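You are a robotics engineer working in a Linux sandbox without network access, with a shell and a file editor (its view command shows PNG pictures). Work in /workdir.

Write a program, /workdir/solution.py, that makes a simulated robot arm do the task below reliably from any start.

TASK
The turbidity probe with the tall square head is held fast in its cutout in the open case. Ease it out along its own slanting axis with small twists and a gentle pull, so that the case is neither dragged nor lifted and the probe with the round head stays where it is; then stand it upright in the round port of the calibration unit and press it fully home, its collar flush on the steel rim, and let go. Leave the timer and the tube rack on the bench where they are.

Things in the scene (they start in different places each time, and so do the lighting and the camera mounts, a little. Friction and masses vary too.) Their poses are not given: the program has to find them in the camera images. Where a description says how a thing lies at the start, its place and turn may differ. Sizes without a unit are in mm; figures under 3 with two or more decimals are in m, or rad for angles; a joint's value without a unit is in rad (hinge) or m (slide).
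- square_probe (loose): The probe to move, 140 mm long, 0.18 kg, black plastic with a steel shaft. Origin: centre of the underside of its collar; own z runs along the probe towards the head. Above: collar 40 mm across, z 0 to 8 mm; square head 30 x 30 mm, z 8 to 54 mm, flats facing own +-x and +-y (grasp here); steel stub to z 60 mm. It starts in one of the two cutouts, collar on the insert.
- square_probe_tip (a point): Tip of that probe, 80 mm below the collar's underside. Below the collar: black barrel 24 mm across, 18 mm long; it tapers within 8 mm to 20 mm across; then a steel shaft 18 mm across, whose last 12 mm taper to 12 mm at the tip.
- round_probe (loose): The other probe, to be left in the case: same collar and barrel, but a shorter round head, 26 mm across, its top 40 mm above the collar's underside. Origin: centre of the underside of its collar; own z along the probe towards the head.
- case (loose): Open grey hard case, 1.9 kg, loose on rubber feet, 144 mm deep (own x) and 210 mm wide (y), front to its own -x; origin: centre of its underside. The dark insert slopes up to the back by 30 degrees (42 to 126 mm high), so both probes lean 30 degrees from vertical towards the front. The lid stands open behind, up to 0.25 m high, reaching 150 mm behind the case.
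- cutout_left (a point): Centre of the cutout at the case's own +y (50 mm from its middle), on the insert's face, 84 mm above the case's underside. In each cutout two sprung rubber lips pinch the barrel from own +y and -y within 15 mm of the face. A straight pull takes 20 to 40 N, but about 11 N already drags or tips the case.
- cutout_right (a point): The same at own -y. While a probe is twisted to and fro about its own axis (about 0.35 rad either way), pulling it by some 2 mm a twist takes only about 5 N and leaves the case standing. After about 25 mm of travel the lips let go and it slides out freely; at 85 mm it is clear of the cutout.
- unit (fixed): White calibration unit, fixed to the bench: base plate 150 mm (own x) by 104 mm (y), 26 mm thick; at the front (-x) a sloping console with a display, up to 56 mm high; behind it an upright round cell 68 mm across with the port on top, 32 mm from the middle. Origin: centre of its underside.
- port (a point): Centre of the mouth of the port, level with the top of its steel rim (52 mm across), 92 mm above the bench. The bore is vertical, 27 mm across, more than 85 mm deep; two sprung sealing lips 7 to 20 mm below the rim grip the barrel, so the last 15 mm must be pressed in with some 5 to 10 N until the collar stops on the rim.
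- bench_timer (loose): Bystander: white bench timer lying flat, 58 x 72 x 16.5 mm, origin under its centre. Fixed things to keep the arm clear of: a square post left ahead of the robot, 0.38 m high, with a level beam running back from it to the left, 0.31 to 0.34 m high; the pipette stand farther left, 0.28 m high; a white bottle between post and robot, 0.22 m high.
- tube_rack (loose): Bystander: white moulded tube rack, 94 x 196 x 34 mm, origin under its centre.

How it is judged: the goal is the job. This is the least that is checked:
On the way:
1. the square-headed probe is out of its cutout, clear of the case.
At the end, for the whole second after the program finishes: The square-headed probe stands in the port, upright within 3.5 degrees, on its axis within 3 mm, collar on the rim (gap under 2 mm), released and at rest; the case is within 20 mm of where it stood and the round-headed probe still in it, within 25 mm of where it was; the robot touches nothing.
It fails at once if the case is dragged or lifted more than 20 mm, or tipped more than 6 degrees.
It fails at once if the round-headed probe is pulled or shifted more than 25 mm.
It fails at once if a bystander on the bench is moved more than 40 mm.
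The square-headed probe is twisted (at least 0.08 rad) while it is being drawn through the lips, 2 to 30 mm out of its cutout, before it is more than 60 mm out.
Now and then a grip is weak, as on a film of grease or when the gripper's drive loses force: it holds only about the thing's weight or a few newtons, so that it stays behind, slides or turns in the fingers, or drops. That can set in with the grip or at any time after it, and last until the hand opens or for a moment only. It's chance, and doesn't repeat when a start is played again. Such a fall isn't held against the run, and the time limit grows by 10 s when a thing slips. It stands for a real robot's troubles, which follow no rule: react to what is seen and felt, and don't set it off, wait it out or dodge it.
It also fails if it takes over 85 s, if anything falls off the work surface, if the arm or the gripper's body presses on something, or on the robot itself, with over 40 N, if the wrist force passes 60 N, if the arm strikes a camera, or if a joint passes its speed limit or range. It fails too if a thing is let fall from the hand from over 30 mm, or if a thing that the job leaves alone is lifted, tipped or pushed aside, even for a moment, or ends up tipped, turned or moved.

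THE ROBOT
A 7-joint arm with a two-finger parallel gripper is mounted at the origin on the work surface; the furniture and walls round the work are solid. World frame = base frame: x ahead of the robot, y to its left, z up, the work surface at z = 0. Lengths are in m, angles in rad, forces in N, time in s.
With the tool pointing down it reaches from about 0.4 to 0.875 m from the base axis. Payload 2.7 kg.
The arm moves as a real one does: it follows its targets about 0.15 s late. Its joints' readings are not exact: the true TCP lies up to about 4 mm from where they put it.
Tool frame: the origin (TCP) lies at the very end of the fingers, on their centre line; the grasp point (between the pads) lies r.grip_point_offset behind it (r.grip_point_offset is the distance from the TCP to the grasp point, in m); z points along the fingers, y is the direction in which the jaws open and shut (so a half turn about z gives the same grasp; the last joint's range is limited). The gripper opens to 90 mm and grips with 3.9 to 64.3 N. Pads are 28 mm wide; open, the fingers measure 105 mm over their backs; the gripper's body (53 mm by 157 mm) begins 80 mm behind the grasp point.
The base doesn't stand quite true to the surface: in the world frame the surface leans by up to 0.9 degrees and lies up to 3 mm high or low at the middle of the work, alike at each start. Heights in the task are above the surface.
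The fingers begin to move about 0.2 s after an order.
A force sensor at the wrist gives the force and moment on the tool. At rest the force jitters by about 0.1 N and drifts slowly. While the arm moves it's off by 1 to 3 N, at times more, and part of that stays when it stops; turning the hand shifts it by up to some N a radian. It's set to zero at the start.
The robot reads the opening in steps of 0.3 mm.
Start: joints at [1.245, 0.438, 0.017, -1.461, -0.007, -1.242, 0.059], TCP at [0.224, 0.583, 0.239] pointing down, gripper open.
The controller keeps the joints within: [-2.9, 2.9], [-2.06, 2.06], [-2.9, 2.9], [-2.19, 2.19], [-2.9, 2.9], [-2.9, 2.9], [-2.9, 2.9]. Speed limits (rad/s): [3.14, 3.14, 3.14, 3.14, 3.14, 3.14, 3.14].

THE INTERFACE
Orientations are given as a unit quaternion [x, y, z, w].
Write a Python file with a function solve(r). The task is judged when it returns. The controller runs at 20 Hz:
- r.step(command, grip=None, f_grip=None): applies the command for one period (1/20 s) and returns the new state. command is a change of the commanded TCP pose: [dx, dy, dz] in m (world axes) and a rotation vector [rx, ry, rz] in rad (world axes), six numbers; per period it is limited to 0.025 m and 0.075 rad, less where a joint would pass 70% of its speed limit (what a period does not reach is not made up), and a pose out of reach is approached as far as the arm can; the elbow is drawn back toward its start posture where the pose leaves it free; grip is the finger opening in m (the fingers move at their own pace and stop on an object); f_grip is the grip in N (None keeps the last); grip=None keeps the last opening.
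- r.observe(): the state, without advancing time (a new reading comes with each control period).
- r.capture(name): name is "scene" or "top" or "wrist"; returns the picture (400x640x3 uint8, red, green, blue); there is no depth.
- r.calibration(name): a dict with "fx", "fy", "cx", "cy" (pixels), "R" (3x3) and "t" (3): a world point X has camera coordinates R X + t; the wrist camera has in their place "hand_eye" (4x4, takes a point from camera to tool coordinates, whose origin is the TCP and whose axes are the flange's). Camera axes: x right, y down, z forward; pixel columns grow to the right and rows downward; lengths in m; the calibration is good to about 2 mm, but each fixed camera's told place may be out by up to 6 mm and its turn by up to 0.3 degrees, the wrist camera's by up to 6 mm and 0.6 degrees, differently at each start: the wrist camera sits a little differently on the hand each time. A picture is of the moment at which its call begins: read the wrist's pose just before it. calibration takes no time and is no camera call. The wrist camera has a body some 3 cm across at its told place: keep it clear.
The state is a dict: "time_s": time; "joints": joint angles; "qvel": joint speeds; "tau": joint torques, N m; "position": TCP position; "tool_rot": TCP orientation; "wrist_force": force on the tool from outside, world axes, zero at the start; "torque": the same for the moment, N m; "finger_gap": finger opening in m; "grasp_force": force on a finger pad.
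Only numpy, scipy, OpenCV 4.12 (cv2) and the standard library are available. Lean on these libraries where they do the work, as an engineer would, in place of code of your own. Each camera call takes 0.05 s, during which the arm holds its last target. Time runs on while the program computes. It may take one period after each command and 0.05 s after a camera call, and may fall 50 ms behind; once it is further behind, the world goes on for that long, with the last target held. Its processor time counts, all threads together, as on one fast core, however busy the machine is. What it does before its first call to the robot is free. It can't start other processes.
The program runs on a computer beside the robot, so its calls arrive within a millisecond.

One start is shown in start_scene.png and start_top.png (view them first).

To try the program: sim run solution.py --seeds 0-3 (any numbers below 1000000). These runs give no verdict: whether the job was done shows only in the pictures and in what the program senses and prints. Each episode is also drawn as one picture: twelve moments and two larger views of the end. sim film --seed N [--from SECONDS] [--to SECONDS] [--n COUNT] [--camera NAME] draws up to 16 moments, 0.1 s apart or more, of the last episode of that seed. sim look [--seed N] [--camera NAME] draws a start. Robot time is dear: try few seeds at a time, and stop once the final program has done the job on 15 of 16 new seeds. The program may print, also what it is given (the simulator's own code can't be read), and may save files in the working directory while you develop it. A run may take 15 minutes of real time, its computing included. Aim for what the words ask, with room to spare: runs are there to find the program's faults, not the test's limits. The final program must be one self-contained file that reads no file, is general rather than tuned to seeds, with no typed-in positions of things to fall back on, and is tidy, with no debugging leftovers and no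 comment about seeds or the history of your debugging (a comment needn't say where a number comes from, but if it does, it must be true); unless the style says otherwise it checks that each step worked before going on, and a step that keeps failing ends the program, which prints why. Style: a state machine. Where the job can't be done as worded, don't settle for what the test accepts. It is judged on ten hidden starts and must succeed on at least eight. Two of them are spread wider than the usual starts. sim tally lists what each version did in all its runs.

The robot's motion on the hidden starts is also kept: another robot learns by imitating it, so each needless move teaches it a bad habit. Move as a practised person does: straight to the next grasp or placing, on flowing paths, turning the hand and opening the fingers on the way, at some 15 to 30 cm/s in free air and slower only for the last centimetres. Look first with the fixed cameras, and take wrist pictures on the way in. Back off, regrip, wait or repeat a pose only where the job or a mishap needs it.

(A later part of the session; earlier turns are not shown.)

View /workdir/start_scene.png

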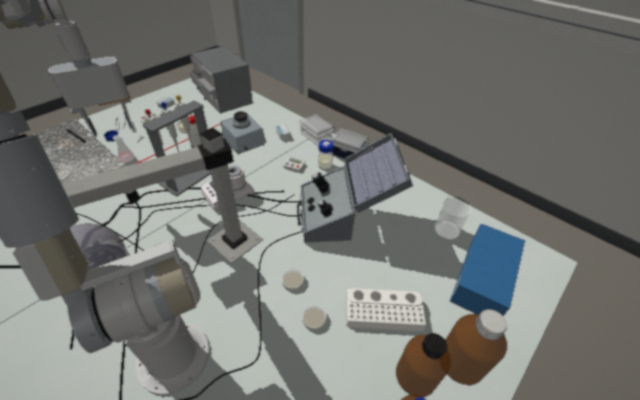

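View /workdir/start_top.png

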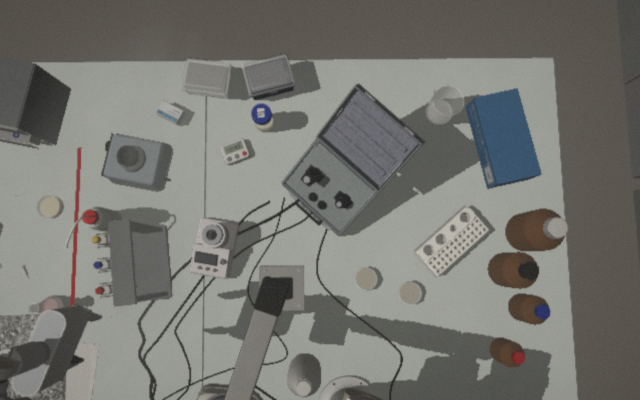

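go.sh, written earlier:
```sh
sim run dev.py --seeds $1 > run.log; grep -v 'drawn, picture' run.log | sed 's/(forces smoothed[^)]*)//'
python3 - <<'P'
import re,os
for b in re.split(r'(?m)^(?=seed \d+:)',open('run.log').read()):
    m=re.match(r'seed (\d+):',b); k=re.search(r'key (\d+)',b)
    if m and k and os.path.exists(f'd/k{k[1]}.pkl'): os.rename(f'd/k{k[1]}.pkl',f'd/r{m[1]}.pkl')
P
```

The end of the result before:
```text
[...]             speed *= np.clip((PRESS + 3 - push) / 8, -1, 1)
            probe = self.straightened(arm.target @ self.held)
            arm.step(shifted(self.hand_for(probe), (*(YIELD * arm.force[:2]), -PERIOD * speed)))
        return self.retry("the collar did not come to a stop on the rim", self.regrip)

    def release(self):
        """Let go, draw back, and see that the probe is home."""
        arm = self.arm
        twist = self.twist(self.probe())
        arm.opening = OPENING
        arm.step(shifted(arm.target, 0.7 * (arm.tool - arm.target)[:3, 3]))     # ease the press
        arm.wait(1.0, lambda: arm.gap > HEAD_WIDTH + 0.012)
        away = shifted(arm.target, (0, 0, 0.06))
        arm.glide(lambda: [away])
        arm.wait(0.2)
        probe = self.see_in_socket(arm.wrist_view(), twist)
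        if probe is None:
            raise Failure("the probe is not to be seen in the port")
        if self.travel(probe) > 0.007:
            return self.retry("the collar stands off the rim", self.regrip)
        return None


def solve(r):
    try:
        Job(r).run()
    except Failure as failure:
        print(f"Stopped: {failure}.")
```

```bash
cd /workdir && ls && sed -n 1,440p solution.py
```

```bash
cd /workdir && sed -n 440,900p solution.py; cat go.sh
```

```text
a.png
a0.png
a6.png
b.png
c.png
coarse.py
d
dev.py
ex.py
ex2.py
g.log
go.sh
grab.py
hook_off.py
idn.py
idn2.py
kin.py
m0.png
m1.png
mock.py
pics
pl.py
plt.py
run.log
show.py
solution.py
start_scene.png
start_top.png
summ.py
t1.py
t2.py
t3.py
t4.py
t5.py
t6.py
t7.py
t8.py
t9.py
util.py
vis.py
"""Ease the square-headed probe out of its case and seat it in the calibration unit.

The top camera finds the case and the port.  The wrist camera, checked against the finger pads,
refines both on the way in and watches the probe in the fingers.  Every contact is made under
the wrist force sensor.  Poses are 4x4 matrices; units are m, rad, N and s.
"""
from collections import namedtuple

import cv2
import numpy as np
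from numpy.linalg import inv, norm
from scipy.interpolate import BSpline
from scipy.optimize import brentq
from scipy.spatial.transform import Rotation

# The arm: joint axes, the link after each joint, and how far friction holds each joint back.
PERIOD = 0.05
AXES = np.array([(0, 0, 1), (0, 1, 0), (0, 0, 1), (0, -1, 0), (0, 0, 1), (0, -1, 0), (0, 0, 1)], float)
LINKS = np.array([(0, 0.0707, 0.2588), (0, 0, 0), (0, -0.0598, 0.4993), (0, 0, 0),
                  (0, -0.0437, 0.4342), (0, 0, 0), (0, 0, 0.3317)])
DEAD_BAND = 1e-3 * np.array([4.0, 5.6, 5.6, 4.8, 4.1, 3.9, 2.0])

# The things.
SLOPE = np.pi / 6           # of the insert
CUTOUT_HEIGHT = 0.084
CUTOUT_SIDE = 0.05
PORT_HEIGHT = 0.092
TIP = 0.080                 # below the collar
HEAD_WIDTH = 0.030
LIPS_TRAVEL = 0.026         # drawn this far, the probe is through the lips
CLEAR_TRAVEL = 0.095        # and this far, it is out of the cutout

# The grasp.  The hand leans less than the probe, which keeps the wrist away from the post.
GRASP_HEIGHT = 0.030        # of the grasp point above the collar's underside
GRASP_LEAN = np.radians(15)
OPENING = 0.056
GRIP_FORCE = 55.0

# The motion.
SPEED = 0.26
CREEP = 0.04
ACCELERATION = 0.6
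TURN_ARM = 0.3              # a radian of turn counts as this much path
CRUISE_HEIGHT = 0.37        # of the TCP over the pipette stand
CARRY_HEIGHT = 0.16         # of the probe's tip over the round probe and the jar
TWIST = 0.35
TWIST_PERIODS = 16
BITE = 0.002                # drawn with each twist
YIELD = 4e-5                # m per period and newton: how readily the hand gives way
PULL = 4.5
PRESS = 15.0
BUMP = 8.0
MAX_TRIES = 4
GOOD_MATCH = 0.75           # share of an outline on edges that leaves no doubt


class Failure(Exception):
    """The job cannot go on; the message says why."""


# ---------------------------------------------------------------------------------- geometry

def pose(shift=(0, 0, 0), turn=(0, 0, 0)):
    matrix = np.eye(4)
    matrix[:3, :3] = cv2.Rodrigues(np.array(turn, float))[0]
    matrix[:3, 3] = shift
    return matrix


def along(distance, twist=0.0):
    """A screw motion on a frame's own z axis."""
    return pose((0, 0, distance), (0, 0, twist))


def apply(matrix, points):
    return np.asarray(points) @ matrix[:3, :3].T + matrix[:3, 3]


def difference(to, start):
    """Shift and rotation vector, in world axes, that lead from one pose to another."""
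    turn = Rotation.from_matrix(to[:3, :3] @ start[:3, :3].T).as_rotvec()
    return np.r_[to[:3, 3] - start[:3, 3], turn]


def moved(start, change):
    """The pose that lies a `difference` away from start."""
    matrix = pose(start[:3, 3] + change[:3], change[3:])
    matrix[:3, :3] = matrix[:3, :3] @ start[:3, :3]
    return matrix


def shifted(start, shift):
    return pose(shift) @ start


def bowed(start, end, height, radius):
    """A pose halfway between two and at least `radius` from the base, to curve round the post."""
    middle = moved(start, difference(end, start) / 2)
    middle[:2, 3] *= max(1.0, radius / norm(middle[:2, 3]))
    middle[2, 3] = height
    return middle


def jacobian(joints):
    turn, place, axes, origins = np.eye(3), np.zeros(3), [], []
    for axis, link, angle in zip(AXES, LINKS, joints):
        axes.append(turn @ axis)
        origins.append(place)
        turn = turn @ cv2.Rodrigues(axis * angle)[0]
        place = place + turn @ link
    return np.r_[np.cross(axes, place - origins).T, np.transpose(axes)]


# ---------------------------------------------------------------------------------- outlines

# A convex solid.  Its outline is darker inside (shade -1), brighter (+1), either (0) or not
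# used (None), and does not show where it falls within the parts named in hidden_by.
Part = namedtuple("Part", "points shade hidden_by", defaults=((),))


def disc(radius, z, x=0.0, y=0.0, corners=24):
    angle = np.linspace(0, 2 * np.pi, corners, endpoint=False)
    return np.c_[x + radius * np.cos(angle), y + radius * np.sin(angle), np.full(corners, z)]


def cylinder(radius, z0, z1, x=0.0, y=0.0):
    return np.r_[disc(radius, z0, x, y), disc(radius, z1, x, y)]


def box(xs, ys, zs):
    return np.array([(x, y, z) for x in xs for y in ys for z in zs], float)


def placed(matrix, parts):
    return {name: part._replace(points=apply(matrix, part.points)) for name, part in parts.items()}


HEAD = np.vstack([cylinder(0.004, 0.008, 0.0505, x, y)[::3]
                  for x in (-0.011, 0.011) for y in (-0.011, 0.011)])
PROBE_TOP = {
    "stub": Part(cylinder(0.0088, 0.054, 0.060), 1),
    "head": Part(HEAD, -1, ("stub", "collar", "lips")),
    "collar": Part(cylinder(0.0198, 0, 0.008), -1, ("head", "barrel", "lips")),
}
BANDS = {name: Part(box((0.0152,), (-0.011, 0.011), (z - 0.0011, z + 0.0011)), 1)
         for name, z in (("lower band", 0.016), ("upper band", 0.046))}
PROBE = {
    **PROBE_TOP,
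    **BANDS,
    "barrel": Part(np.r_[cylinder(0.012, -0.018, 0), disc(0.010, -0.026)], -1,
                   ("collar", "head")),
    "shaft": Part(np.r_[cylinder(0.009, -0.068, -0.026), disc(0.006, -TIP)], 0,
                  ("collar", "head", "barrel")),
}
PROBE_IN_SOCKET = {**PROBE_TOP, **BANDS, "barrel": PROBE["barrel"]._replace(shade=None)}
ROUND_PROBE = {
    "round stub": Part(cylinder(0.0063, 0.034, 0.040), 1),
    "round head": Part(cylinder(0.013, 0.008, 0.033), -1, ("round stub", "round collar")),
    "round collar": Part(cylinder(0.020, 0, 0.008), -1, ("round head", "round lips")),
}
LIPS = box((-0.0138, 0.0138), (-0.0243, 0.0243), (-0.0018,))
CAPS = {name: Part(cylinder(0.0125, 0, 0.0025, -0.0504, y), -1, ("head", "round head"))
        for name, y in (("left cap", 0.016), ("right cap", -0.016))}
PORT = {
    "rim": Part(disc(0.0266, 0), -1, tuple(PROBE)),
    "bore": Part(disc(0.0138, 0), -1, tuple(PROBE)),
    "display": Part(np.r_[box((-0.048,), (-0.020, 0.041), (-0.0363,)),
                          box((-0.0777,), (-0.020, 0.041), (-0.0448,))], -1, tuple(PROBE)),
}
KNOBS = {y: Part(disc(radius, z, x, y), -1)
         for radius, x, y, z in ((0.0082, -0.0643, -0.034, -0.040), (0.0052, -0.089, -0.016, -0.049),
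                                 (0.0052, -0.089, 0.004, -0.049), (0.0052, -0.089, 0.024, -0.049))}


def pad_parts(gap):
    return {side: Part(box((-0.01275, 0.01275),
                           (side * (gap / 2 - 0.0004), side * (gap / 2 + 0.0028)),
                           (-0.002, -0.050)), -1) for side in (-1, 1)}


def hand_solids(gap):
    """The fingers and the gripper's body, which hide what is behind them."""
    fingers = [np.r_[box((-0.014, 0.014), (side * gap / 2, side * (gap / 2 + 0.008)), (0,)),
                     box((-0.014, 0.014), (side * gap / 2, side * (gap / 2 + 0.022)), (-0.08,))]
               for side in (-1, 1)]
    return fingers + [box((-0.027, 0.027), (-0.08, 0.08), (-0.104, -0.14))]


def insert_pose(case):
    """The insert's face, z along the probes, from the case's (x, y, z, yaw, roll, pitch)."""
    return (pose(case[:3], (0, 0, case[3])) @ pose(turn=(case[4], case[5], 0))
            @ pose(turn=(0, -SLOPE, 0)))


def case_parts(case, side):
    """The insert with both probes, the square one in the cutout on `side`."""
    face = insert_pose(case)
    own, other = (face @ pose((0, s * CUTOUT_SIDE, 0)) for s in (side, -side))
    return {
        **placed(face, CAPS),
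        **placed(own, {"lips": Part(LIPS, -1, ("collar", "head")), **PROBE_TOP}),
        **placed(other, {"round lips": Part(LIPS, -1, ("round collar", "round head", "head")),
                         **ROUND_PROBE}),
    }


# ---------------------------------------------------------------------------------- vision

class View:
    """A picture with the camera that took it."""

    def __init__(self, picture, calibration, camera_pose, solids=()):
        gray = cv2.cvtColor(picture, cv2.COLOR_RGB2GRAY).astype(np.float32)
        self.gray = cv2.GaussianBlur(gray + 25, (0, 0), 0.7)
        intrinsic = np.array([[calibration["fx"], 0, calibration["cx"]],
                              [0, calibration["fy"], calibration["cy"]], [0, 0, 1]])
        self.projection = intrinsic @ inv(camera_pose)[:3]
        self.eye = camera_pose[:3, 3]
        self.blind = [self.outline(points)[1] for points in solids]

    def project(self, points):
        pixels = points @ self.projection[:, :3].T + self.projection[:, 3]
        return pixels[:, :2] / pixels[:, 2:]

    def outline(self, points):
        """The indices and pixels of the points on a convex solid's outline."""
        pixels = self.project(points)
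        index = cv2.convexHull(pixels.astype(np.float32), returnPoints=False)[:, 0]
        return index, pixels[index]

    def edges(self, pixels, normals, shades, reach):
        """How far along each normal the best edge lies, and whether there is one."""
        offsets = np.arange(-reach - 1, reach + 1.01, 0.5)
        grid = (pixels[:, None] + offsets[:, None] * normals[:, None]).astype(np.float32)
        profile = cv2.remap(self.gray, grid, None, cv2.INTER_LINEAR, None, cv2.BORDER_REPLICATE)
        slope = profile[:, 2:] - profile[:, :-2]
        slope = np.where(shades[:, None], -shades[:, None] * slope, np.abs(slope))
        inner, offsets = slope[:, 1:-1], offsets[2:-2]
        score = np.where((inner >= slope[:, :-2]) & (inner > slope[:, 2:]), inner, 0)
        score = score / profile[:, 2:-2] * np.exp(-0.5 * (offsets / reach) ** 2)
        row, best = np.arange(len(score)), score.argmax(1)
        before, peak, after = (slope[row, best + k] for k in range(3))
        fraction = 0.25 * (before - after) / np.minimum(before - 2 * peak + after, -1e-6)
        return offsets[best] + fraction, score[row, best] > 0.045

    def best_shift(self, pixels, normals, shades, reach):
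        """The shift, up to `reach` pixels, that lays an outline best on the picture's edges."""
        shifts = np.mgrid[-reach:reach + 1, -reach:reach + 1].reshape(2, -1).T
        inner, outer = (cv2.remap(self.gray, (shifts[:, None] + at).astype(np.float32), None,
                                  cv2.INTER_LINEAR, None, cv2.BORDER_REPLICATE)
                        for at in (pixels - normals, pixels + normals))
        contrast = (inner - outer) / (inner + outer)
        contrast = np.where(shades, shades * contrast, np.abs(contrast))
        return shifts[np.sqrt(np.maximum(contrast, 0)).sum(1).argmax()]


def sides(polygon):
    """Lengths and outward normals of a convex polygon's sides."""
    side = np.roll(polygon, -1, 0) - polygon
    length = norm(side, axis=1) + 1e-9
    return length, np.c_[side[:, 1], -side[:, 0]] / length[:, None]


def within(polygon, pixels, margin):
    normals = sides(polygon)[1]
    return (pixels @ normals.T - (normals * polygon).sum(1)).max(1) < margin


def outline_samples(view, parts):
    """For each part: name, weights of its points in each visible sample, pixels, normals."""
    outlines = {name: view.outline(part.points) for name, part in parts.items()}
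    for name, part in parts.items():
        if part.shade is None:
            continue
        index, polygon = outlines[name]
        length, normals = sides(polygon)
        run = np.r_[0, np.cumsum(length)]
        marks = np.arange(1, run[-1], max(2.5, run[-1] / 80))
        side = np.searchsorted(run, marks) - 1
        share = (marks - run[side]) / length[side]
        weights = np.zeros((len(marks), len(part.points)))
        weights[np.arange(len(marks)), index[side]] = 1 - share
        weights[np.arange(len(marks)), np.roll(index, -1)[side]] += share
        pixels = view.project(weights @ part.points)
        shown = ((pixels > 4) & (pixels < np.array(view.gray.shape[::-1]) - 5)).all(1)
        for cover in view.blind + [outlines[n][1] for n in part.hidden_by if n in outlines]:
            shown &= ~within(cover, pixels, 1.5)
        if shown.any():
            yield name, weights[shown], pixels[shown], normals[side][shown]


Fit = namedtuple("Fit", "value match count")


def fit_outline(view, model, guess, spread, reaches=(6, 3, 2), search=0):
    """Fit the parameters of model(parameters) -> parts to the picture's edges.

    Robust Gauss-Newton, with edges sought within each of `reaches` pixels in turn, the first time
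    round the outline's best shift within `search` pixels.  `spread` is the standard deviation of
    the guess.  Gives the parameters, and the share and number of outline samples on an edge.
    """
    guess, spread = np.array(guess, float), np.array(spread, float)
    scaled, unit = np.zeros(len(guess)), np.eye(len(guess))
    for reach in reaches:
        value = guess + scaled * spread
        parts = model(value)
        samples = list(outline_samples(view, parts))
        if not samples:
            return Fit(guess, 0.0, 0)
        pixels, normals = (np.vstack([sample[k] for sample in samples]) for k in (2, 3))
        shades = np.concatenate([[parts[name].shade] * len(at) for name, _, at, _ in samples])

        def displacement(nudge):
            nudged = model(value + nudge)
            points = np.vstack([weights @ nudged[name].points for name, weights, _, _ in samples])
            return ((view.project(points) - pixels) * normals).sum(1)

        shift = view.best_shift(pixels, normals, shades, search) if search else np.zeros(2)
        errors, found = view.edges(pixels + shift, normals, shades, reach)
        errors = (errors + normals @ shift)[found]
        slopes = 1e3 * np.transpose([displacement(1e-3 * s) for s in np.diag(spread)])[found]
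        misses, search = errors - normals[found] @ shift, 0
        for power in (1, 1, 1, 2, 2, 2):
            weight = (1 + (misses / (0.25 * reach)) ** 2) ** -power
            step = np.linalg.solve(slopes.T @ (slopes * weight[:, None]) + unit,
                                   slopes.T @ (weight * errors) - scaled)
            misses = errors - slopes @ step
        scaled += step
    count = int(np.sum(np.abs(misses) < 1))
    return Fit(guess + scaled * spread, count / len(pixels), count)


def best_fit(view, model, guesses, spread, reaches=(6, 3, 2)):
    """The best of the fits from several guesses, taking the first that is plainly right."""
    best = None
    for guess in guesses:
        fit = fit_outline(view, model, guess, spread, reaches)
        if best is None or fit.match > best.match:
            best = fit
        if best.match > GOOD_MATCH:
            break
    return best


def case_from_above(x, y):
    """Log brightness of the case in plan, about the middle of its insert."""
    shade = np.where((x > -0.072) & (abs(y) < 0.105), 0.55, 1.1)
    shade[np.hypot(x + 0.005, abs(y) - CUTOUT_SIDE) < 0.021] = 0.2
    shade[np.hypot(x + 0.045, abs(y) - 0.016) < 0.012] = 0.2
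    return np.log(shade)


def unit_from_above(x, y):
    """Log brightness of the calibration unit in plan, about its port: display, rim and bore."""
    shade = np.where((abs(x + 0.063) < 0.015) & (abs(y - 0.005) < 0.030), 0.4, 1.0)
    shade[np.hypot(x, y) < 0.026] = 0.85
    shade[np.hypot(x, y) < 0.0135] = 0.4
    return np.log(shade)


def search_plan(view, drawing, height, centre, radius):
    """The best places (x, y, yaw) for a drawing in the top picture, rectified at a height."""
    cell, corner, size = 0.003, np.array([0.25, -0.45]), (230, 370)

    def detail(image):
        image = image.astype(np.float32)
        return cv2.GaussianBlur(image, (0, 0), 0.7) - cv2.GaussianBlur(image, (0, 0), 4)

    to_world = np.array([[cell, 0, corner[0]], [0, cell, corner[1]], [0, 0, height], [0, 0, 1]])
    plan = detail(cv2.warpPerspective(np.log(view.gray), view.projection @ to_world, size,
                                      flags=cv2.INTER_LINEAR | cv2.WARP_INVERSE_MAP,
                                      borderMode=cv2.BORDER_REPLICATE))
    half = int(radius / cell)
    u, v = np.meshgrid(*[np.arange(-half, half + 1) * cell] * 2)
    found = []
    for yaw in np.radians(np.arange(-120, 121, 5)):
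        c, s = np.cos(yaw), np.sin(yaw)
        template = detail(drawing(c * u + s * v + centre, c * v - s * u))
        _, score, _, at = cv2.minMaxLoc(cv2.matchTemplate(plan, template, cv2.TM_CCOEFF_NORMED))
        place = corner + (np.array(at) + half) * cell - centre * np.array([c, s])
        found.append((score, *place, yaw))
    places = []
    for _, *place in sorted(found, reverse=True):
        if all(norm(np.subtract(place, other)[:2]) > 0.02 for other in places):
            places.append(place)
    return places[:5]


def find_case(view):
    """The case's parameters and the side of the square probe, from the top picture."""
    x, y, yaw = search_plan(view, case_from_above, CUTOUT_HEIGHT, 0.0, 0.12)[0]
    rest = (x, y, CUTOUT_HEIGHT, yaw, 0, 0)
    fits = {side: fit_outline(view, lambda case: case_parts(case, side), rest,
                              (0.005, 0.005, 1e-4, 0.06, 1e-4, 1e-4), (3, 2, 2))
            for side in (-1, 1)}
    side = max(fits, key=lambda s: fits[s].match)
    if fits[side].match < 0.6:
        raise Failure("the case with its two probes is not in the top picture")
    return fits[side].value, side


def unit_pose(unit):
    """The mouth of the port, from its (x, y, z) and the unit's yaw."""
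    return pose(unit[:3], (0, 0, unit[3]))


def find_unit(view):
    """The unit's parameters, from the top picture."""
    guesses = [(x, y, PORT_HEIGHT, yaw)
               for x, y, yaw in search_plan(view, unit_from_above, PORT_HEIGHT, -0.03, 0.06)]
    fit = best_fit(view, lambda unit: placed(unit_pose(unit), {**PORT, **KNOBS}), guesses,
                   (0.005, 0.005, 1e-4, 0.1), (4, 3, 2))
    if fit.match < 0.55:
        raise Failure("the calibration unit is not in the top picture")
    return fit.value


# ---------------------------------------------------------------------------------- the arm

def limited(change):
    """A pose change cut down to what the controller takes in one period."""
    return change / max(1.0, norm(change[:3]) / 0.0245, norm(change[3:]) / 0.0745)


class Arm:
    """The robot, driven by absolute poses, with a tared force and a self-checked wrist camera."""

    def __init__(self, robot):
        self.robot = robot
        self.state = robot.observe()
        self.target = self.sent = self.tool
        self.swivel, self.lag, self.lead = np.zeros((3, 7))
        self.opening = None
        self.zero = np.zeros(3)
        self.lens = robot.calibration("wrist")
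        self.hand_eye = np.array(self.lens["hand_eye"])

    @property
    def tool(self):
        return pose(self.state["position"], Rotation.from_quat(self.state["tool_rot"]).as_rotvec())
```

```text
        return pose(self.state["position"], Rotation.from_quat(self.state["tool_rot"]).as_rotvec())

    @property
    def force(self):
        return self.state["wrist_force"] - self.zero

    @property
    def gap(self):
        return self.state["finger_gap"]

    def tare(self):
        self.zero = np.array(self.state["wrist_force"])

    def step(self, target=None, reversing=False):
        """One period towards a pose.

        Friction keeps each joint a dead band behind its command.  The arm's own servo slowly
        makes that up, but quick reversals would throw the hand some millimetres aside, so for
        those the command leads by as much as the lag changes.
        """
        wanted = np.zeros(6) if target is None else limited(difference(target, self.target))
        self.target = moved(self.target, wanted)
        matrix = jacobian(self.state["joints"])
        free = np.linalg.svd(matrix)[2][-1]     # the elbow's swivel, which leaves the hand still
        self.swivel += 0.1 * (free * (free @ self.state["qvel"]) * PERIOD - self.swivel)
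        motion = np.linalg.pinv(matrix) @ wanted + self.swivel

        def lag(slack):
            return np.clip(self.lag + 10 * (motion + slack * free), -DEAD_BAND, DEAD_BAND)

        # The swivel cannot be commanded, so it takes up its share of the change as slack.
        change = lag(brentq(lambda slack: slack + free @ (lag(slack) - self.lag), -1, 1)) - self.lag
        self.lag += change
        if reversing:
            self.lead += change + 0.04 * (self.lag - change - self.lead)
        else:
            self.lead *= 0.9
        command = limited(difference(moved(self.target, matrix @ self.lead), self.sent))
        self.sent = moved(self.sent, command)
        self.state = self.robot.step(command, grip=self.opening, f_grip=GRIP_FORCE)

    def give_way(self):
        """One period of yielding to the force on the hand."""
        self.step(shifted(self.target, YIELD * self.force))

    def wait(self, seconds, done=lambda: False, step=None):
        """Hold still, or repeat step(), for so long or until done()."""
        for _ in range(round(seconds / PERIOD)):
            (step or self.step)()
            if done():
                break

    def top_view(self):
        camera = self.robot.calibration("top")
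        to_camera = np.eye(4)
        to_camera[:3, :3], to_camera[:3, 3] = camera["R"], camera["t"]
        return View(self.robot.capture("top"), camera, inv(to_camera))

    def wrist_view(self):
        self.state = self.robot.observe()
        picture, tool = self.robot.capture("wrist"), self.tool
        return View(picture, self.lens, tool @ self.hand_eye,
                    [apply(tool, solid) for solid in hand_solids(self.gap)])

    def calibrate_camera(self):
        """Correct the wrist camera's mount by where it sees the finger pads."""
        view = View(self.robot.capture("wrist"), self.lens, np.eye(4))
        pads = pad_parts(self.gap)

        def mount(error):
            return self.hand_eye @ pose(error[:3], error[3:])

        fit = fit_outline(view, lambda error: placed(inv(mount(error)), pads), np.zeros(6),
                          [0.0025] * 3 + [0.004] * 3, (10, 6, 3, 2))
        if fit.match < 0.5:
            raise Failure("the wrist camera does not see the finger pads")
        self.hand_eye = mount(fit.value)

    def glide(self, route, look=None, stop=None, creep=0.0, end_speed=0.0):
        """Follow a smooth curve from the present target by the poses of route() to its last.

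        look(distance left) is offered a wrist picture every few periods and may change what
        route() gives; the curve follows gradually.  The last `creep` metres are slow.
        Returns False if stop(distance left) cut the motion short.
        """
        start = self.target

        def controls():
            return np.array([difference(p, start) for p in [start, *route()]])

        points = controls()
        degree = min(2, len(points) - 1)
        knots = np.r_[[0] * degree, np.linspace(0, 1, len(points) - degree + 1), [1] * degree]
        grid = np.linspace(0, 1, 300)
        steps = np.diff(BSpline(knots, points, degree)(grid), axis=0)
        run = np.r_[0, np.cumsum(np.maximum(norm(steps[:, :3], axis=1),
                                            TURN_ARM * norm(steps[:, 3:], axis=1)) + 1e-9)]
        done, speed, since_look = 0.0, 0.0, 0
        while done < run[-1]:
            left = run[-1] - done
            since_look += 1
            looking = look is not None and since_look >= 5
            periods = 1.5 if look is not None and since_look in (1, 5) else 1.0
            braking = min(np.sqrt(end_speed ** 2 + ACCELERATION * left),
                          np.sqrt(CREEP ** 2 + 1.5 * ACCELERATION * max(left - creep, 0))
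                          if creep else SPEED)
            speed = min(SPEED, speed + ACCELERATION * PERIOD * periods, braking)
            done = min(done + speed * PERIOD * periods, run[-1])
            points += (0.3 if done < run[-1] else 1.0) * (controls() - points)
            self.step(moved(start, BSpline(knots, points, degree)(np.interp(done, run, grid))))
            if stop is not None and stop(run[-1] - done):
                return False
            if looking:
                look(run[-1] - done)
                since_look = 0
        return True


# ---------------------------------------------------------------------------------- the job

class Job:
    """The state machine.  Each state returns the next one, or None when the job is done."""

    def __init__(self, robot):
        self.arm = Arm(robot)
        self.grip_point_offset = robot.grip_point_offset
        self.held = inv(self.grasp(GRASP_LEAN))     # the probe in the tool frame
        self.case = self.side = self.port = self.unit_yaw = None
        self.case_match = 0.0           # of the last wrist picture that showed the case
        self.port_seen = False          # from close by, together with the probe
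        self.port_weight = np.diag(np.array([0.01, 0.01, 0.002]) ** -2)
        self.socket = self.in_cutout    # the hole that the probe is in, or was in last
        self.resting = None             # the probe's pose when it is not held
        self.tries = {}

    def run(self):
        state = self.survey
        while state is not None:
            state = state()

    def retry(self, trouble, state):
        """Go to a recovery state, unless the same trouble keeps coming back."""
        self.tries[trouble] = self.tries.get(trouble, 0) + 1
        if self.tries[trouble] > MAX_TRIES:
            raise Failure(f"{trouble}, again and again")
        print(f"{self.arm.state['time_s']:.1f} s: {trouble}")
        return state

    # What is known.

    def grasp(self, lean):
        """The tool in the probe's frame, leaning by so much about the line of the jaws."""
        return (along(GRASP_HEIGHT) @ pose(turn=(0, lean, 0)) @ pose(turn=(np.pi, 0, 0))
                @ along(self.grip_point_offset))

    def in_cutout(self, travel):
        """The probe's pose when drawn from its cutout by so much."""
        return insert_pose(self.case) @ pose((0, self.side * CUTOUT_SIDE, travel))

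    def in_port(self, travel):
        """The probe's pose with its collar so far above the rim, and the jaws in line with the
        base, where the gripper's body is clear of both the post and the pipette stand."""
        yaw = np.arctan2(self.port[1], self.port[0]) - np.pi / 2
        return pose(self.port, (0, 0, yaw)) @ along(travel)

    def hand_for(self, probe):
        return probe @ inv(self.held)

    def probe(self):
        return self.arm.tool @ self.held

    def travel(self, probe):
        return (inv(self.socket(0)) @ probe)[2, 3]

    def twist(self, probe):
        local = inv(self.socket(0)) @ probe
        return np.arctan2(local[1, 0], local[0, 0])

    def straightened(self, probe):
        """The probe's pose, a little nearer to lying along its socket."""
        pivot = self.socket(0)
        turn = 0.07 * np.cross(probe[:3, 2], pivot[:3, 2])
        return pose(pivot[:3, 3], turn) @ shifted(probe, -pivot[:3, 3])

    def holding(self):
        return HEAD_WIDTH - 0.004 < self.arm.gap < 1.45 * HEAD_WIDTH

    def gripping(self):
        """The pads lie flat on the head and press as ordered."""
        return (abs(self.arm.gap - HEAD_WIDTH) < 0.003
                and self.arm.state["grasp_force"] > GRIP_FORCE / 2)

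    # What is seen.

    def see_case(self, view):
        """Refine the case's pose.  A picture blurred by speed serves until a sharp one comes."""
        fit = fit_outline(view, lambda case: case_parts(case, self.side),
                          np.r_[self.case[:4], 0, 0], (0.006, 0.006, 0.003, 0.03, 0.004, 0.004),
                          (3, 3, 2), search=5 if self.case_match else 14)
        if fit.match > 0.45 and fit.count > 65:
            self.case, self.case_match = fit.value, fit.match

    def see_port(self, view, probe=None):
        """Cross this line of sight to the port with the earlier ones.  One that shows the probe
        as well counts for more, since the camera's errors are then the same for both."""
        cover = {} if probe is None else {name: part._replace(shade=None)
                                          for name, part in placed(probe, PROBE).items()}
        fit = fit_outline(view, lambda unit: {**placed(unit_pose(unit), PORT), **cover},
                          (*self.port, self.unit_yaw), (0.008, 0.008, 0.001, 0.03), (3, 3, 2),
                          search=14)
        if fit.match > 0.6 and fit.count > 45:
            port, self.unit_yaw = fit.value[:3], fit.value[3]
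            ray = (port - view.eye) / norm(port - view.eye)
            weight = (np.eye(3) - np.outer(ray, ray)) / (0.004 if probe is None else 0.001) ** 2
            self.port_weight += weight
            self.port = self.port + np.linalg.solve(self.port_weight, weight @ (port - self.port))
            self.port_seen = probe is not None

    def see_slide(self, view):
        """Follow the probe by its stub and bands while a socket keeps it from swinging."""
        probe, marks = self.probe(), {"stub": PROBE["stub"], **BANDS}
        fit = best_fit(view, lambda shift: placed(probe @ pose(shift), marks),
                       [(0, 0, slide / 1000) for slide in (0, -4, 4, -8, 8, -12, -16, -20)],
                       (0.0005, 0.001, 0.003), (4, 2, 2))
        if fit.match > 0.5:
            self.held = self.held @ along(fit.value[2])
        return fit.match > 0.5

    def see_held(self, view):
        """Measure how the free probe has slid or swung in the fingers."""
        tool = self.arm.tool

        def held(change):
            return (self.held @ along(GRASP_HEIGHT) @ pose(change[:3], (*change[3:], 0))
                    @ along(-GRASP_HEIGHT))

        guesses = [(0, 0, slide, 0, tilt) for slide in (0, -0.008, -0.016)
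                   for tilt in (0, 0.2, 0.4, -0.2)]
        fit = best_fit(view, lambda change: placed(tool @ held(change), PROBE), guesses,
                       (0.001, 0.0003, 0.004, 0.005, 0.05), (6, 3, 2))
        if fit.match > 0.6:
            self.held = held(fit.value)

    def see_in_socket(self, view, twist):
        """The pose of the probe that stands loose in its socket, or None if it is not there."""

        def standing(at):
            return self.socket(0) @ pose((*at[4:], 0), (*at[2:4], 0)) @ along(at[0], at[1])

        def model(at):
            return placed(standing(at), PROBE_IN_SOCKET)

        guesses = [(travel, turn, 0, 0, 0, 0) for turn in (twist, 0)
                   for travel in (0, 0.007, 0.014, 0.021)]
        fit = best_fit(view, model, guesses, (0.004, 0.1, 0.005, 0.01, 0.001, 0.002), (8, 4, 2))
        if fit.match < GOOD_MATCH and self.socket == self.in_cutout:
            # Clear of the lips, it sags against the cutout's front edge.
            guesses = [(travel, twist, 0, -sag, -0.002, 0)
                       for travel in (0.021, 0.014, 0.028, 0.04) for sag in (0.35, 0.15, 0.5)]
            sagged = best_fit(view, model, guesses, (0.005, 0.15, 0.06, 0.1, 0.002, 0.002),
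                              (10, 6, 4, 3, 2))
            fit = max(fit, sagged, key=lambda fit: fit.match)
        return standing(fit.value) if fit.match > 0.55 and fit.count > 50 else None

    # The states.

    def survey(self):
        top = self.arm.top_view()
        self.arm.calibrate_camera()
        self.case, self.side = find_case(top)
        *port, self.unit_yaw = find_unit(top)
        self.port = np.array(port)
        return self.reach

    def reach(self):
        """Over the pipette stand and the unit, then down the probe's axis onto its head."""
        arm = self.arm
        lift = shifted(arm.target, (0, 0, CRUISE_HEIGHT - arm.target[2, 3]))

        def route():
            line = [self.hand_for(self.in_cutout(travel)) for travel in (0.13, 0.06, 0)]
            return [lift, bowed(lift, line[0], CRUISE_HEIGHT, 0.64), *line]

        def look(left):
            view = arm.wrist_view()
            if left < 0.45:
                self.see_case(view)
            if left > 0.3:
                self.see_port(view)

        arm.opening = OPENING
        arm.glide(route, look, lambda left: left < 0.08 and not self.case_match, creep=0.015)
        if self.case_match < GOOD_MATCH:
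            arm.wait(0.2)
            self.see_case(arm.wrist_view())
            if self.case_match < 0.6:
                raise Failure("the wrist camera does not find the square probe in the case")
            arm.glide(lambda: route()[-1:], creep=0.015)
        self.port[2] = PORT_HEIGHT + self.case[2] - CUTOUT_HEIGHT   # both stand on the same bench
        self.resting = self.in_cutout(0)
        return self.grip

    def grip(self):
        """Close on the head; the arm settles while the fingers get under way."""
        arm = self.arm
        arm.opening = 0.0
        arm.wait(0.3)
        arm.tare()
        arm.wait(0.8, self.gripping, arm.give_way)
        offset = (inv(self.probe()) @ self.resting)[:3, 3]
        self.held = self.held @ pose(offset * (1, 0, 1))    # sideways, the pads centre the head
        if not (self.gripping() and self.see_slide(arm.wrist_view())):
            return self.retry("the fingers have no firm hold on the head", self.regrip)
        return self.ease_out if self.socket == self.in_cutout else self.insert

    def regrip(self):
        """Open, find the probe where it stayed in its socket, and take it afresh."""
        arm = self.arm
        arm.opening = OPENING
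        arm.wait(1.0, lambda: arm.gap > OPENING - 0.002, arm.give_way)
        self.resting = self.see_in_socket(arm.wrist_view(), self.twist(self.probe()))
        if self.resting is None:
            raise Failure("the probe has fallen, and stands in neither its cutout nor the port")
        # The probe may have sagged; the hand keeps its slant, which is clear of the post.
        hand = self.socket(0) @ along(0, self.twist(self.resting)) @ self.grasp(GRASP_LEAN)
        back = -self.resting[:3, :3].T @ hand[:3, 2]
        self.held = inv(self.grasp(np.arctan2(back[0], back[2])))
        goal = self.hand_for(self.resting)
        far = norm((goal - arm.target)[:3, 3]) > 0.04
        arm.glide(lambda: [goal @ along(-0.06), goal @ along(-0.03), goal] if far else [goal],
                  creep=0.01)
        return self.grip

    def ease_out(self):
        """Twist to and fro, drawing a little with each twist and holding the pull gentle."""
        arm = self.arm
        axis, taken = self.in_cutout(0)[:3, 2], inv(self.held)
        for count in range(30):
            twist = self.twist(arm.target @ self.held)
            swing = (-TWIST if twist > 0 else TWIST) - twist
            periods = round(TWIST_PERIODS * np.sqrt(abs(swing) / (2 * TWIST)))
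            # The hand yields to the pull, so it is sent that much further.  The first twists
            # take up the strain of closing, and draw less.
            bite = min(1, count / 2) * (BITE + YIELD * PULL * TWIST_PERIODS)
            pulls = []
            for turn in np.diff(np.cos(np.linspace(np.pi, 0, periods + 1))) * swing / 2:
                pulls.append(-arm.force @ axis)
                draw = bite * abs(turn) / (2 * TWIST) + YIELD * min(pulls[-1] + PULL, 0)
                probe = self.straightened(arm.target @ self.held) @ along(0, turn)
                arm.step(shifted(self.hand_for(probe), YIELD * arm.force + draw * axis),
                         reversing=True)
            seen = self.see_slide(arm.wrist_view())
            if not (seen and self.gripping()) or (taken @ self.held)[2, 3] < -0.004:
                return self.retry("the head slipped in the fingers", self.regrip)
            beyond = self.travel(self.probe()) - LIPS_TRAVEL
            if beyond > 0 or (beyond > -0.005 and count > 1 and np.mean(pulls) < 0.6 * PULL):
                return self.carry
        raise Failure("the probe does not come out of its cutout")

    def carry(self):
        """Straight out of the cutout, then over to the port, standing the probe up on the way."""
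        arm = self.arm
        axis, drawn = self.in_cutout(0)[:3, 2], self.travel(arm.target @ self.held)
        out = [shifted(arm.target, (travel - drawn) * axis) for travel in (0.075, 0.145)]

        def lead_in():
            above = self.hand_for(self.in_port(CARRY_HEIGHT - PORT_HEIGHT + TIP))
            return [*out, bowed(out[1], above, above[2, 3], 0.58), above]

        return self.bring_to_port(lead_in)

    def realign(self):
        """Lift the tip off the rim and come down again, looking afresh."""
        up = shifted(self.arm.target, (0, 0, 0.05))
        return self.bring_to_port(lambda: [up])

    def bring_to_port(self, lead_in):
        """Go by lead_in() to where the tip is just above the port, watching both."""
        arm = self.arm
        self.port_seen = False

        def route():
            return [*lead_in(), *(self.hand_for(self.in_port(TIP + h)) for h in (0.035, 0.012))]

        def look(left):
            view = arm.wrist_view()
            if self.travel(self.probe()) > CLEAR_TRAVEL or left < 0.25:
                self.see_held(view)
            if left < 0.12:
                self.see_port(view, self.probe())

        if not arm.glide(route, look, lambda left: not self.holding(), creep=0.015,
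                         end_speed=CREEP):
            return self.retry("the probe slipped out of the fingers", self.search)
        self.socket = self.in_port
        if not self.port_seen:
            return self.retry("the wrist camera did not see the port", self.realign)
        arm.tare()
        return self.insert

    def search(self):
        self.socket = min((self.in_cutout, self.in_port),
                          key=lambda socket: norm((socket(0.05) - self.probe())[:3, 3]))
        return self.regrip

    def insert(self):
        """Down the bore, giving way sideways, and press until the collar stops on the rim."""
        arm = self.arm
        heights = [np.inf] * 2
        for count in range(1, 160):
            if count % 7 == 0:
                self.see_slide(arm.wrist_view())
            push, height = arm.force[2], self.travel(self.probe())
            heights.append(height)
            if not self.holding():
                return self.retry("the probe slipped out of the fingers", self.search)
            if push > BUMP and height > 0.03:
                return self.retry("the probe caught on the port's rim", self.realign)
            if push > PRESS and heights[-3] - height < 0.0004:
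                return self.release
            if height < -0.03:
                break
            speed = CREEP if height > TIP - 0.002 else np.clip(2.5 * height - 0.01, 0.015, 0.08)
            speed *= np.clip((PRESS + 3 - push) / 8, -1, 1)
            probe = self.straightened(arm.target @ self.held)
            arm.step(shifted(self.hand_for(probe), (*(YIELD * arm.force[:2]), -PERIOD * speed)))
        return self.retry("the collar did not come to a stop on the rim", self.regrip)

    def release(self):
        """Let go, draw back, and see that the probe is home."""
        arm = self.arm
        twist = self.twist(self.probe())
        arm.opening = OPENING
        arm.step(shifted(arm.target, 0.7 * (arm.tool - arm.target)[:3, 3]))     # ease the press
        arm.wait(1.0, lambda: arm.gap > HEAD_WIDTH + 0.012)
        away = shifted(arm.target, (0, 0, 0.06))
        arm.glide(lambda: [away])
        arm.wait(0.2)
        probe = self.see_in_socket(arm.wrist_view(), twist)
        if probe is None:
            raise Failure("the probe is not to be seen in the port")
        if self.travel(probe) > 0.007:
            return self.retry("the collar stands off the rim", self.regrip)
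        return None


def solve(r):
    try:
        Job(r).run()
    except Failure as failure:
        print(f"Stopped: {failure}.")
sim run dev.py --seeds $1 > run.log; grep -v 'drawn, picture' run.log | sed 's/(forces smoothed[^)]*)//'
python3 - <<'P'
import re,os
for b in re.split(r'(?m)^(?=seed \d+:)',open('run.log').read()):
    m=re.match(r'seed (\d+):',b); k=re.search(r'key (\d+)',b)
    if m and k and os.path.exists(f'd/k{k[1]}.pkl'): os.rename(f'd/k{k[1]}.pkl',f'd/r{m[1]}.pkl')
P
```

```bash
cd /workdir && python3 - <<'P'
s=open('solution.py').read()
def rep(a,b):
    global s
    assert s.count(a)==1,a
    s=s.replace(a,b)
rep('''AXES = np.array([(0, 0, 1), (0, 1, 0), (0, 0, 1), (0, -1, 0), (0, 0, 1), (0, -1, 0), (0, 0, 1)], float)
''','''AXES = np.array([(0, 0, 1), (0, 1, 0), (0, 0, 1), (0, -1, 0),
                 (0, 0, 1), (0, -1, 0), (0, 0, 1)], float)
''')
rep('''KNOBS = {y: Part(disc(radius, z, x, y), -1)
         for radius, x, y, z in ((0.0082, -0.0643, -0.034, -0.040), (0.0052, -0.089, -0.016, -0.049),
                                 (0.0052, -0.089, 0.004, -0.049), (0.0052, -0.089, 0.024, -0.049))}
''','''KNOBS = {
    "dial": Part(disc(0.0082, -0.040, -0.0643, -0.034), -1),
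    **{f"button {n}": Part(disc(0.0052, -0.049, -0.089, y), -1)
       for n, y in enumerate((-0.016, 0.004, 0.024))},
}
''')
rep('''    def survey(self):
''','''    def survey(self):
        """Find the case, the square probe's side and the port before moving."""
''')
rep('''    def search(self):
''','''    def search(self):
        """The fingers are empty: look for the probe in the nearer socket."""
''')
rep('''        print(f"Stopped: {failure}.")''','''        print(f"Stopped: {failure}.")
    else:
        print("Done: the probe stands in the port.")''')
open('solution.py','w').write(s)
P
awk 'length>100' solution.py; cat dev.py | head -70; bash go.sh 116-119; python3 summ.py 116 117 118 119
```

```text
import numpy as np, pickle, sys, os, traceback, time
src=open('solution.py').read()
S={'__name__':'sol'}; exec(compile(src,'solution.py','exec'),S)
class Rec:
    def __init__(s,r): s.r=r; s.L=[]; s.I=[]; s.F=[]; s.grip_point_offset=r.grip_point_offset; s.state=''; s.job=None
    def observe(s): return s.r.observe()
    def calibration(s,n): return s.r.calibration(n)
    def capture(s,n):
        st=s.r.observe(); im=s.r.capture(n); s.I.append((n,st,im,s.state)); return im
    def step(s,c,**k):
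        if HOOK: k=HOOK(s,k)
        st=s.r.step(c,**k); s.L.append((st,s.job.arm.target.copy(),s.state,s.job.arm.zero,s.job.held)); return st
HOOK=None
if os.path.exists('hook.py'):
    H={}; exec(open('hook.py').read(),H); HOOK=H['hook']
def solve(r):
    R=Rec(r); job=S['Job'](R); R.job=job
    fo=S['fit_outline']
    def f(view,model,*a,**k):
        o=fo(view,model,*a,**k); R.F.append((len(R.I)-1,sys._getframe(1 if sys._getframe(1).f_code.co_name!="best_fit" else 2).f_code.co_name,tuple(o),view.projection,view.blind,{n:tuple(p) for n,p in model(o.value).items()})); return o
    S['fit_outline']=f
    key='%05d'%(abs(r.calibration('top')['t'][0]*1e7)%100000)
    st=job.survey; out=[]
    try:
        while st is not None:
            R.state=st.__name__; out.append('%s@%.1f'%(R.state,r.observe()['time_s'])); st=st()
    except S['Failure'] as e: print('FAILURE',e)
    except BaseException: print(traceback.format_exc()[-700:]); raise
    finally:
        print('key',key,' '.join(out))
        pickle.dump(dict(L=R.L,I=R.I,F=R.F,case=job.case,side=job.side,port=job.port,he=job.arm.hand_eye,cal={n:r.calibration(n) for n in('top','scene','wrist')}),open(f'd/k{key}.pkl','wb'))
seed 116: ran (20.34 s, 0.09 s of it while the program computed)
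  peaks : {'wrist_N': 26.31, 'joint_speed': 0.26}
  printed:
    key 47334 survey@0.0 reach@0.2 grip@4.1 ease_out@4.7 carry@12.9 insert@15.2 release@17.7
seed 117: ran (19.66 s, 0.16 s of it while the program computed)
  peaks : {'wrist_N': 19.24, 'joint_speed': 0.28}
  printed:
    key 97239 survey@0.0 reach@0.2 grip@4.3 ease_out@4.8 carry@12.2 insert@14.6 release@17.0
seed 118: ran (19.88 s, 0.08 s of it while the program computed)
  peaks : {'wrist_N': 18.27, 'joint_speed': 0.33}
  printed:
    key 90400 survey@0.0 reach@0.2 grip@4.1 ease_out@4.6 carry@12.9 insert@14.8 release@17.3
seed 119: ran (20.29 s, 0.09 s of it while the program computed)
  peaks : {'wrist_N': 19.54, 'joint_speed': 0.32}
  printed:
    key 83424 survey@0.0 reach@0.2 grip@4.2 ease_out@4.7 carry@13.0 insert@15.1 release@17.7
4 run
116 tw 10 lat rms 3.8 max 9.0 pull mean 2.4 max 9.7 case [  0.1   0.5   0.4] | ins lat 3.5 seat [ -0.3   1.2  -0.5] pz 89.3 final h 1.0 m 0.94
117 tw 9 lat rms 2.2 max 6.1 pull mean 2.6 max 8.2 case [  0.6   0.2   0.3] | ins lat 2.5 seat [  0.4   1.1   0.4] pz 88.8 final h 1.8 m 0.95
118 tw 10 lat rms 1.6 max 3.5 pull mean 3.0 max 9.4 case [ -0.4  -0.3  -0.2] | ins lat 2.4 seat [  0.4   0.9   0.3] pz 89.2 final h 1.3 m 0.91
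119 tw 10 lat rms 2.1 max 6.7 pull mean 3.3 max 11.4 case [  0.6   0.5   0.2] | ins lat 1.9 seat [  1.0   1.0  -0.5] pz 89.4 final h 0.0 m 0.95
```

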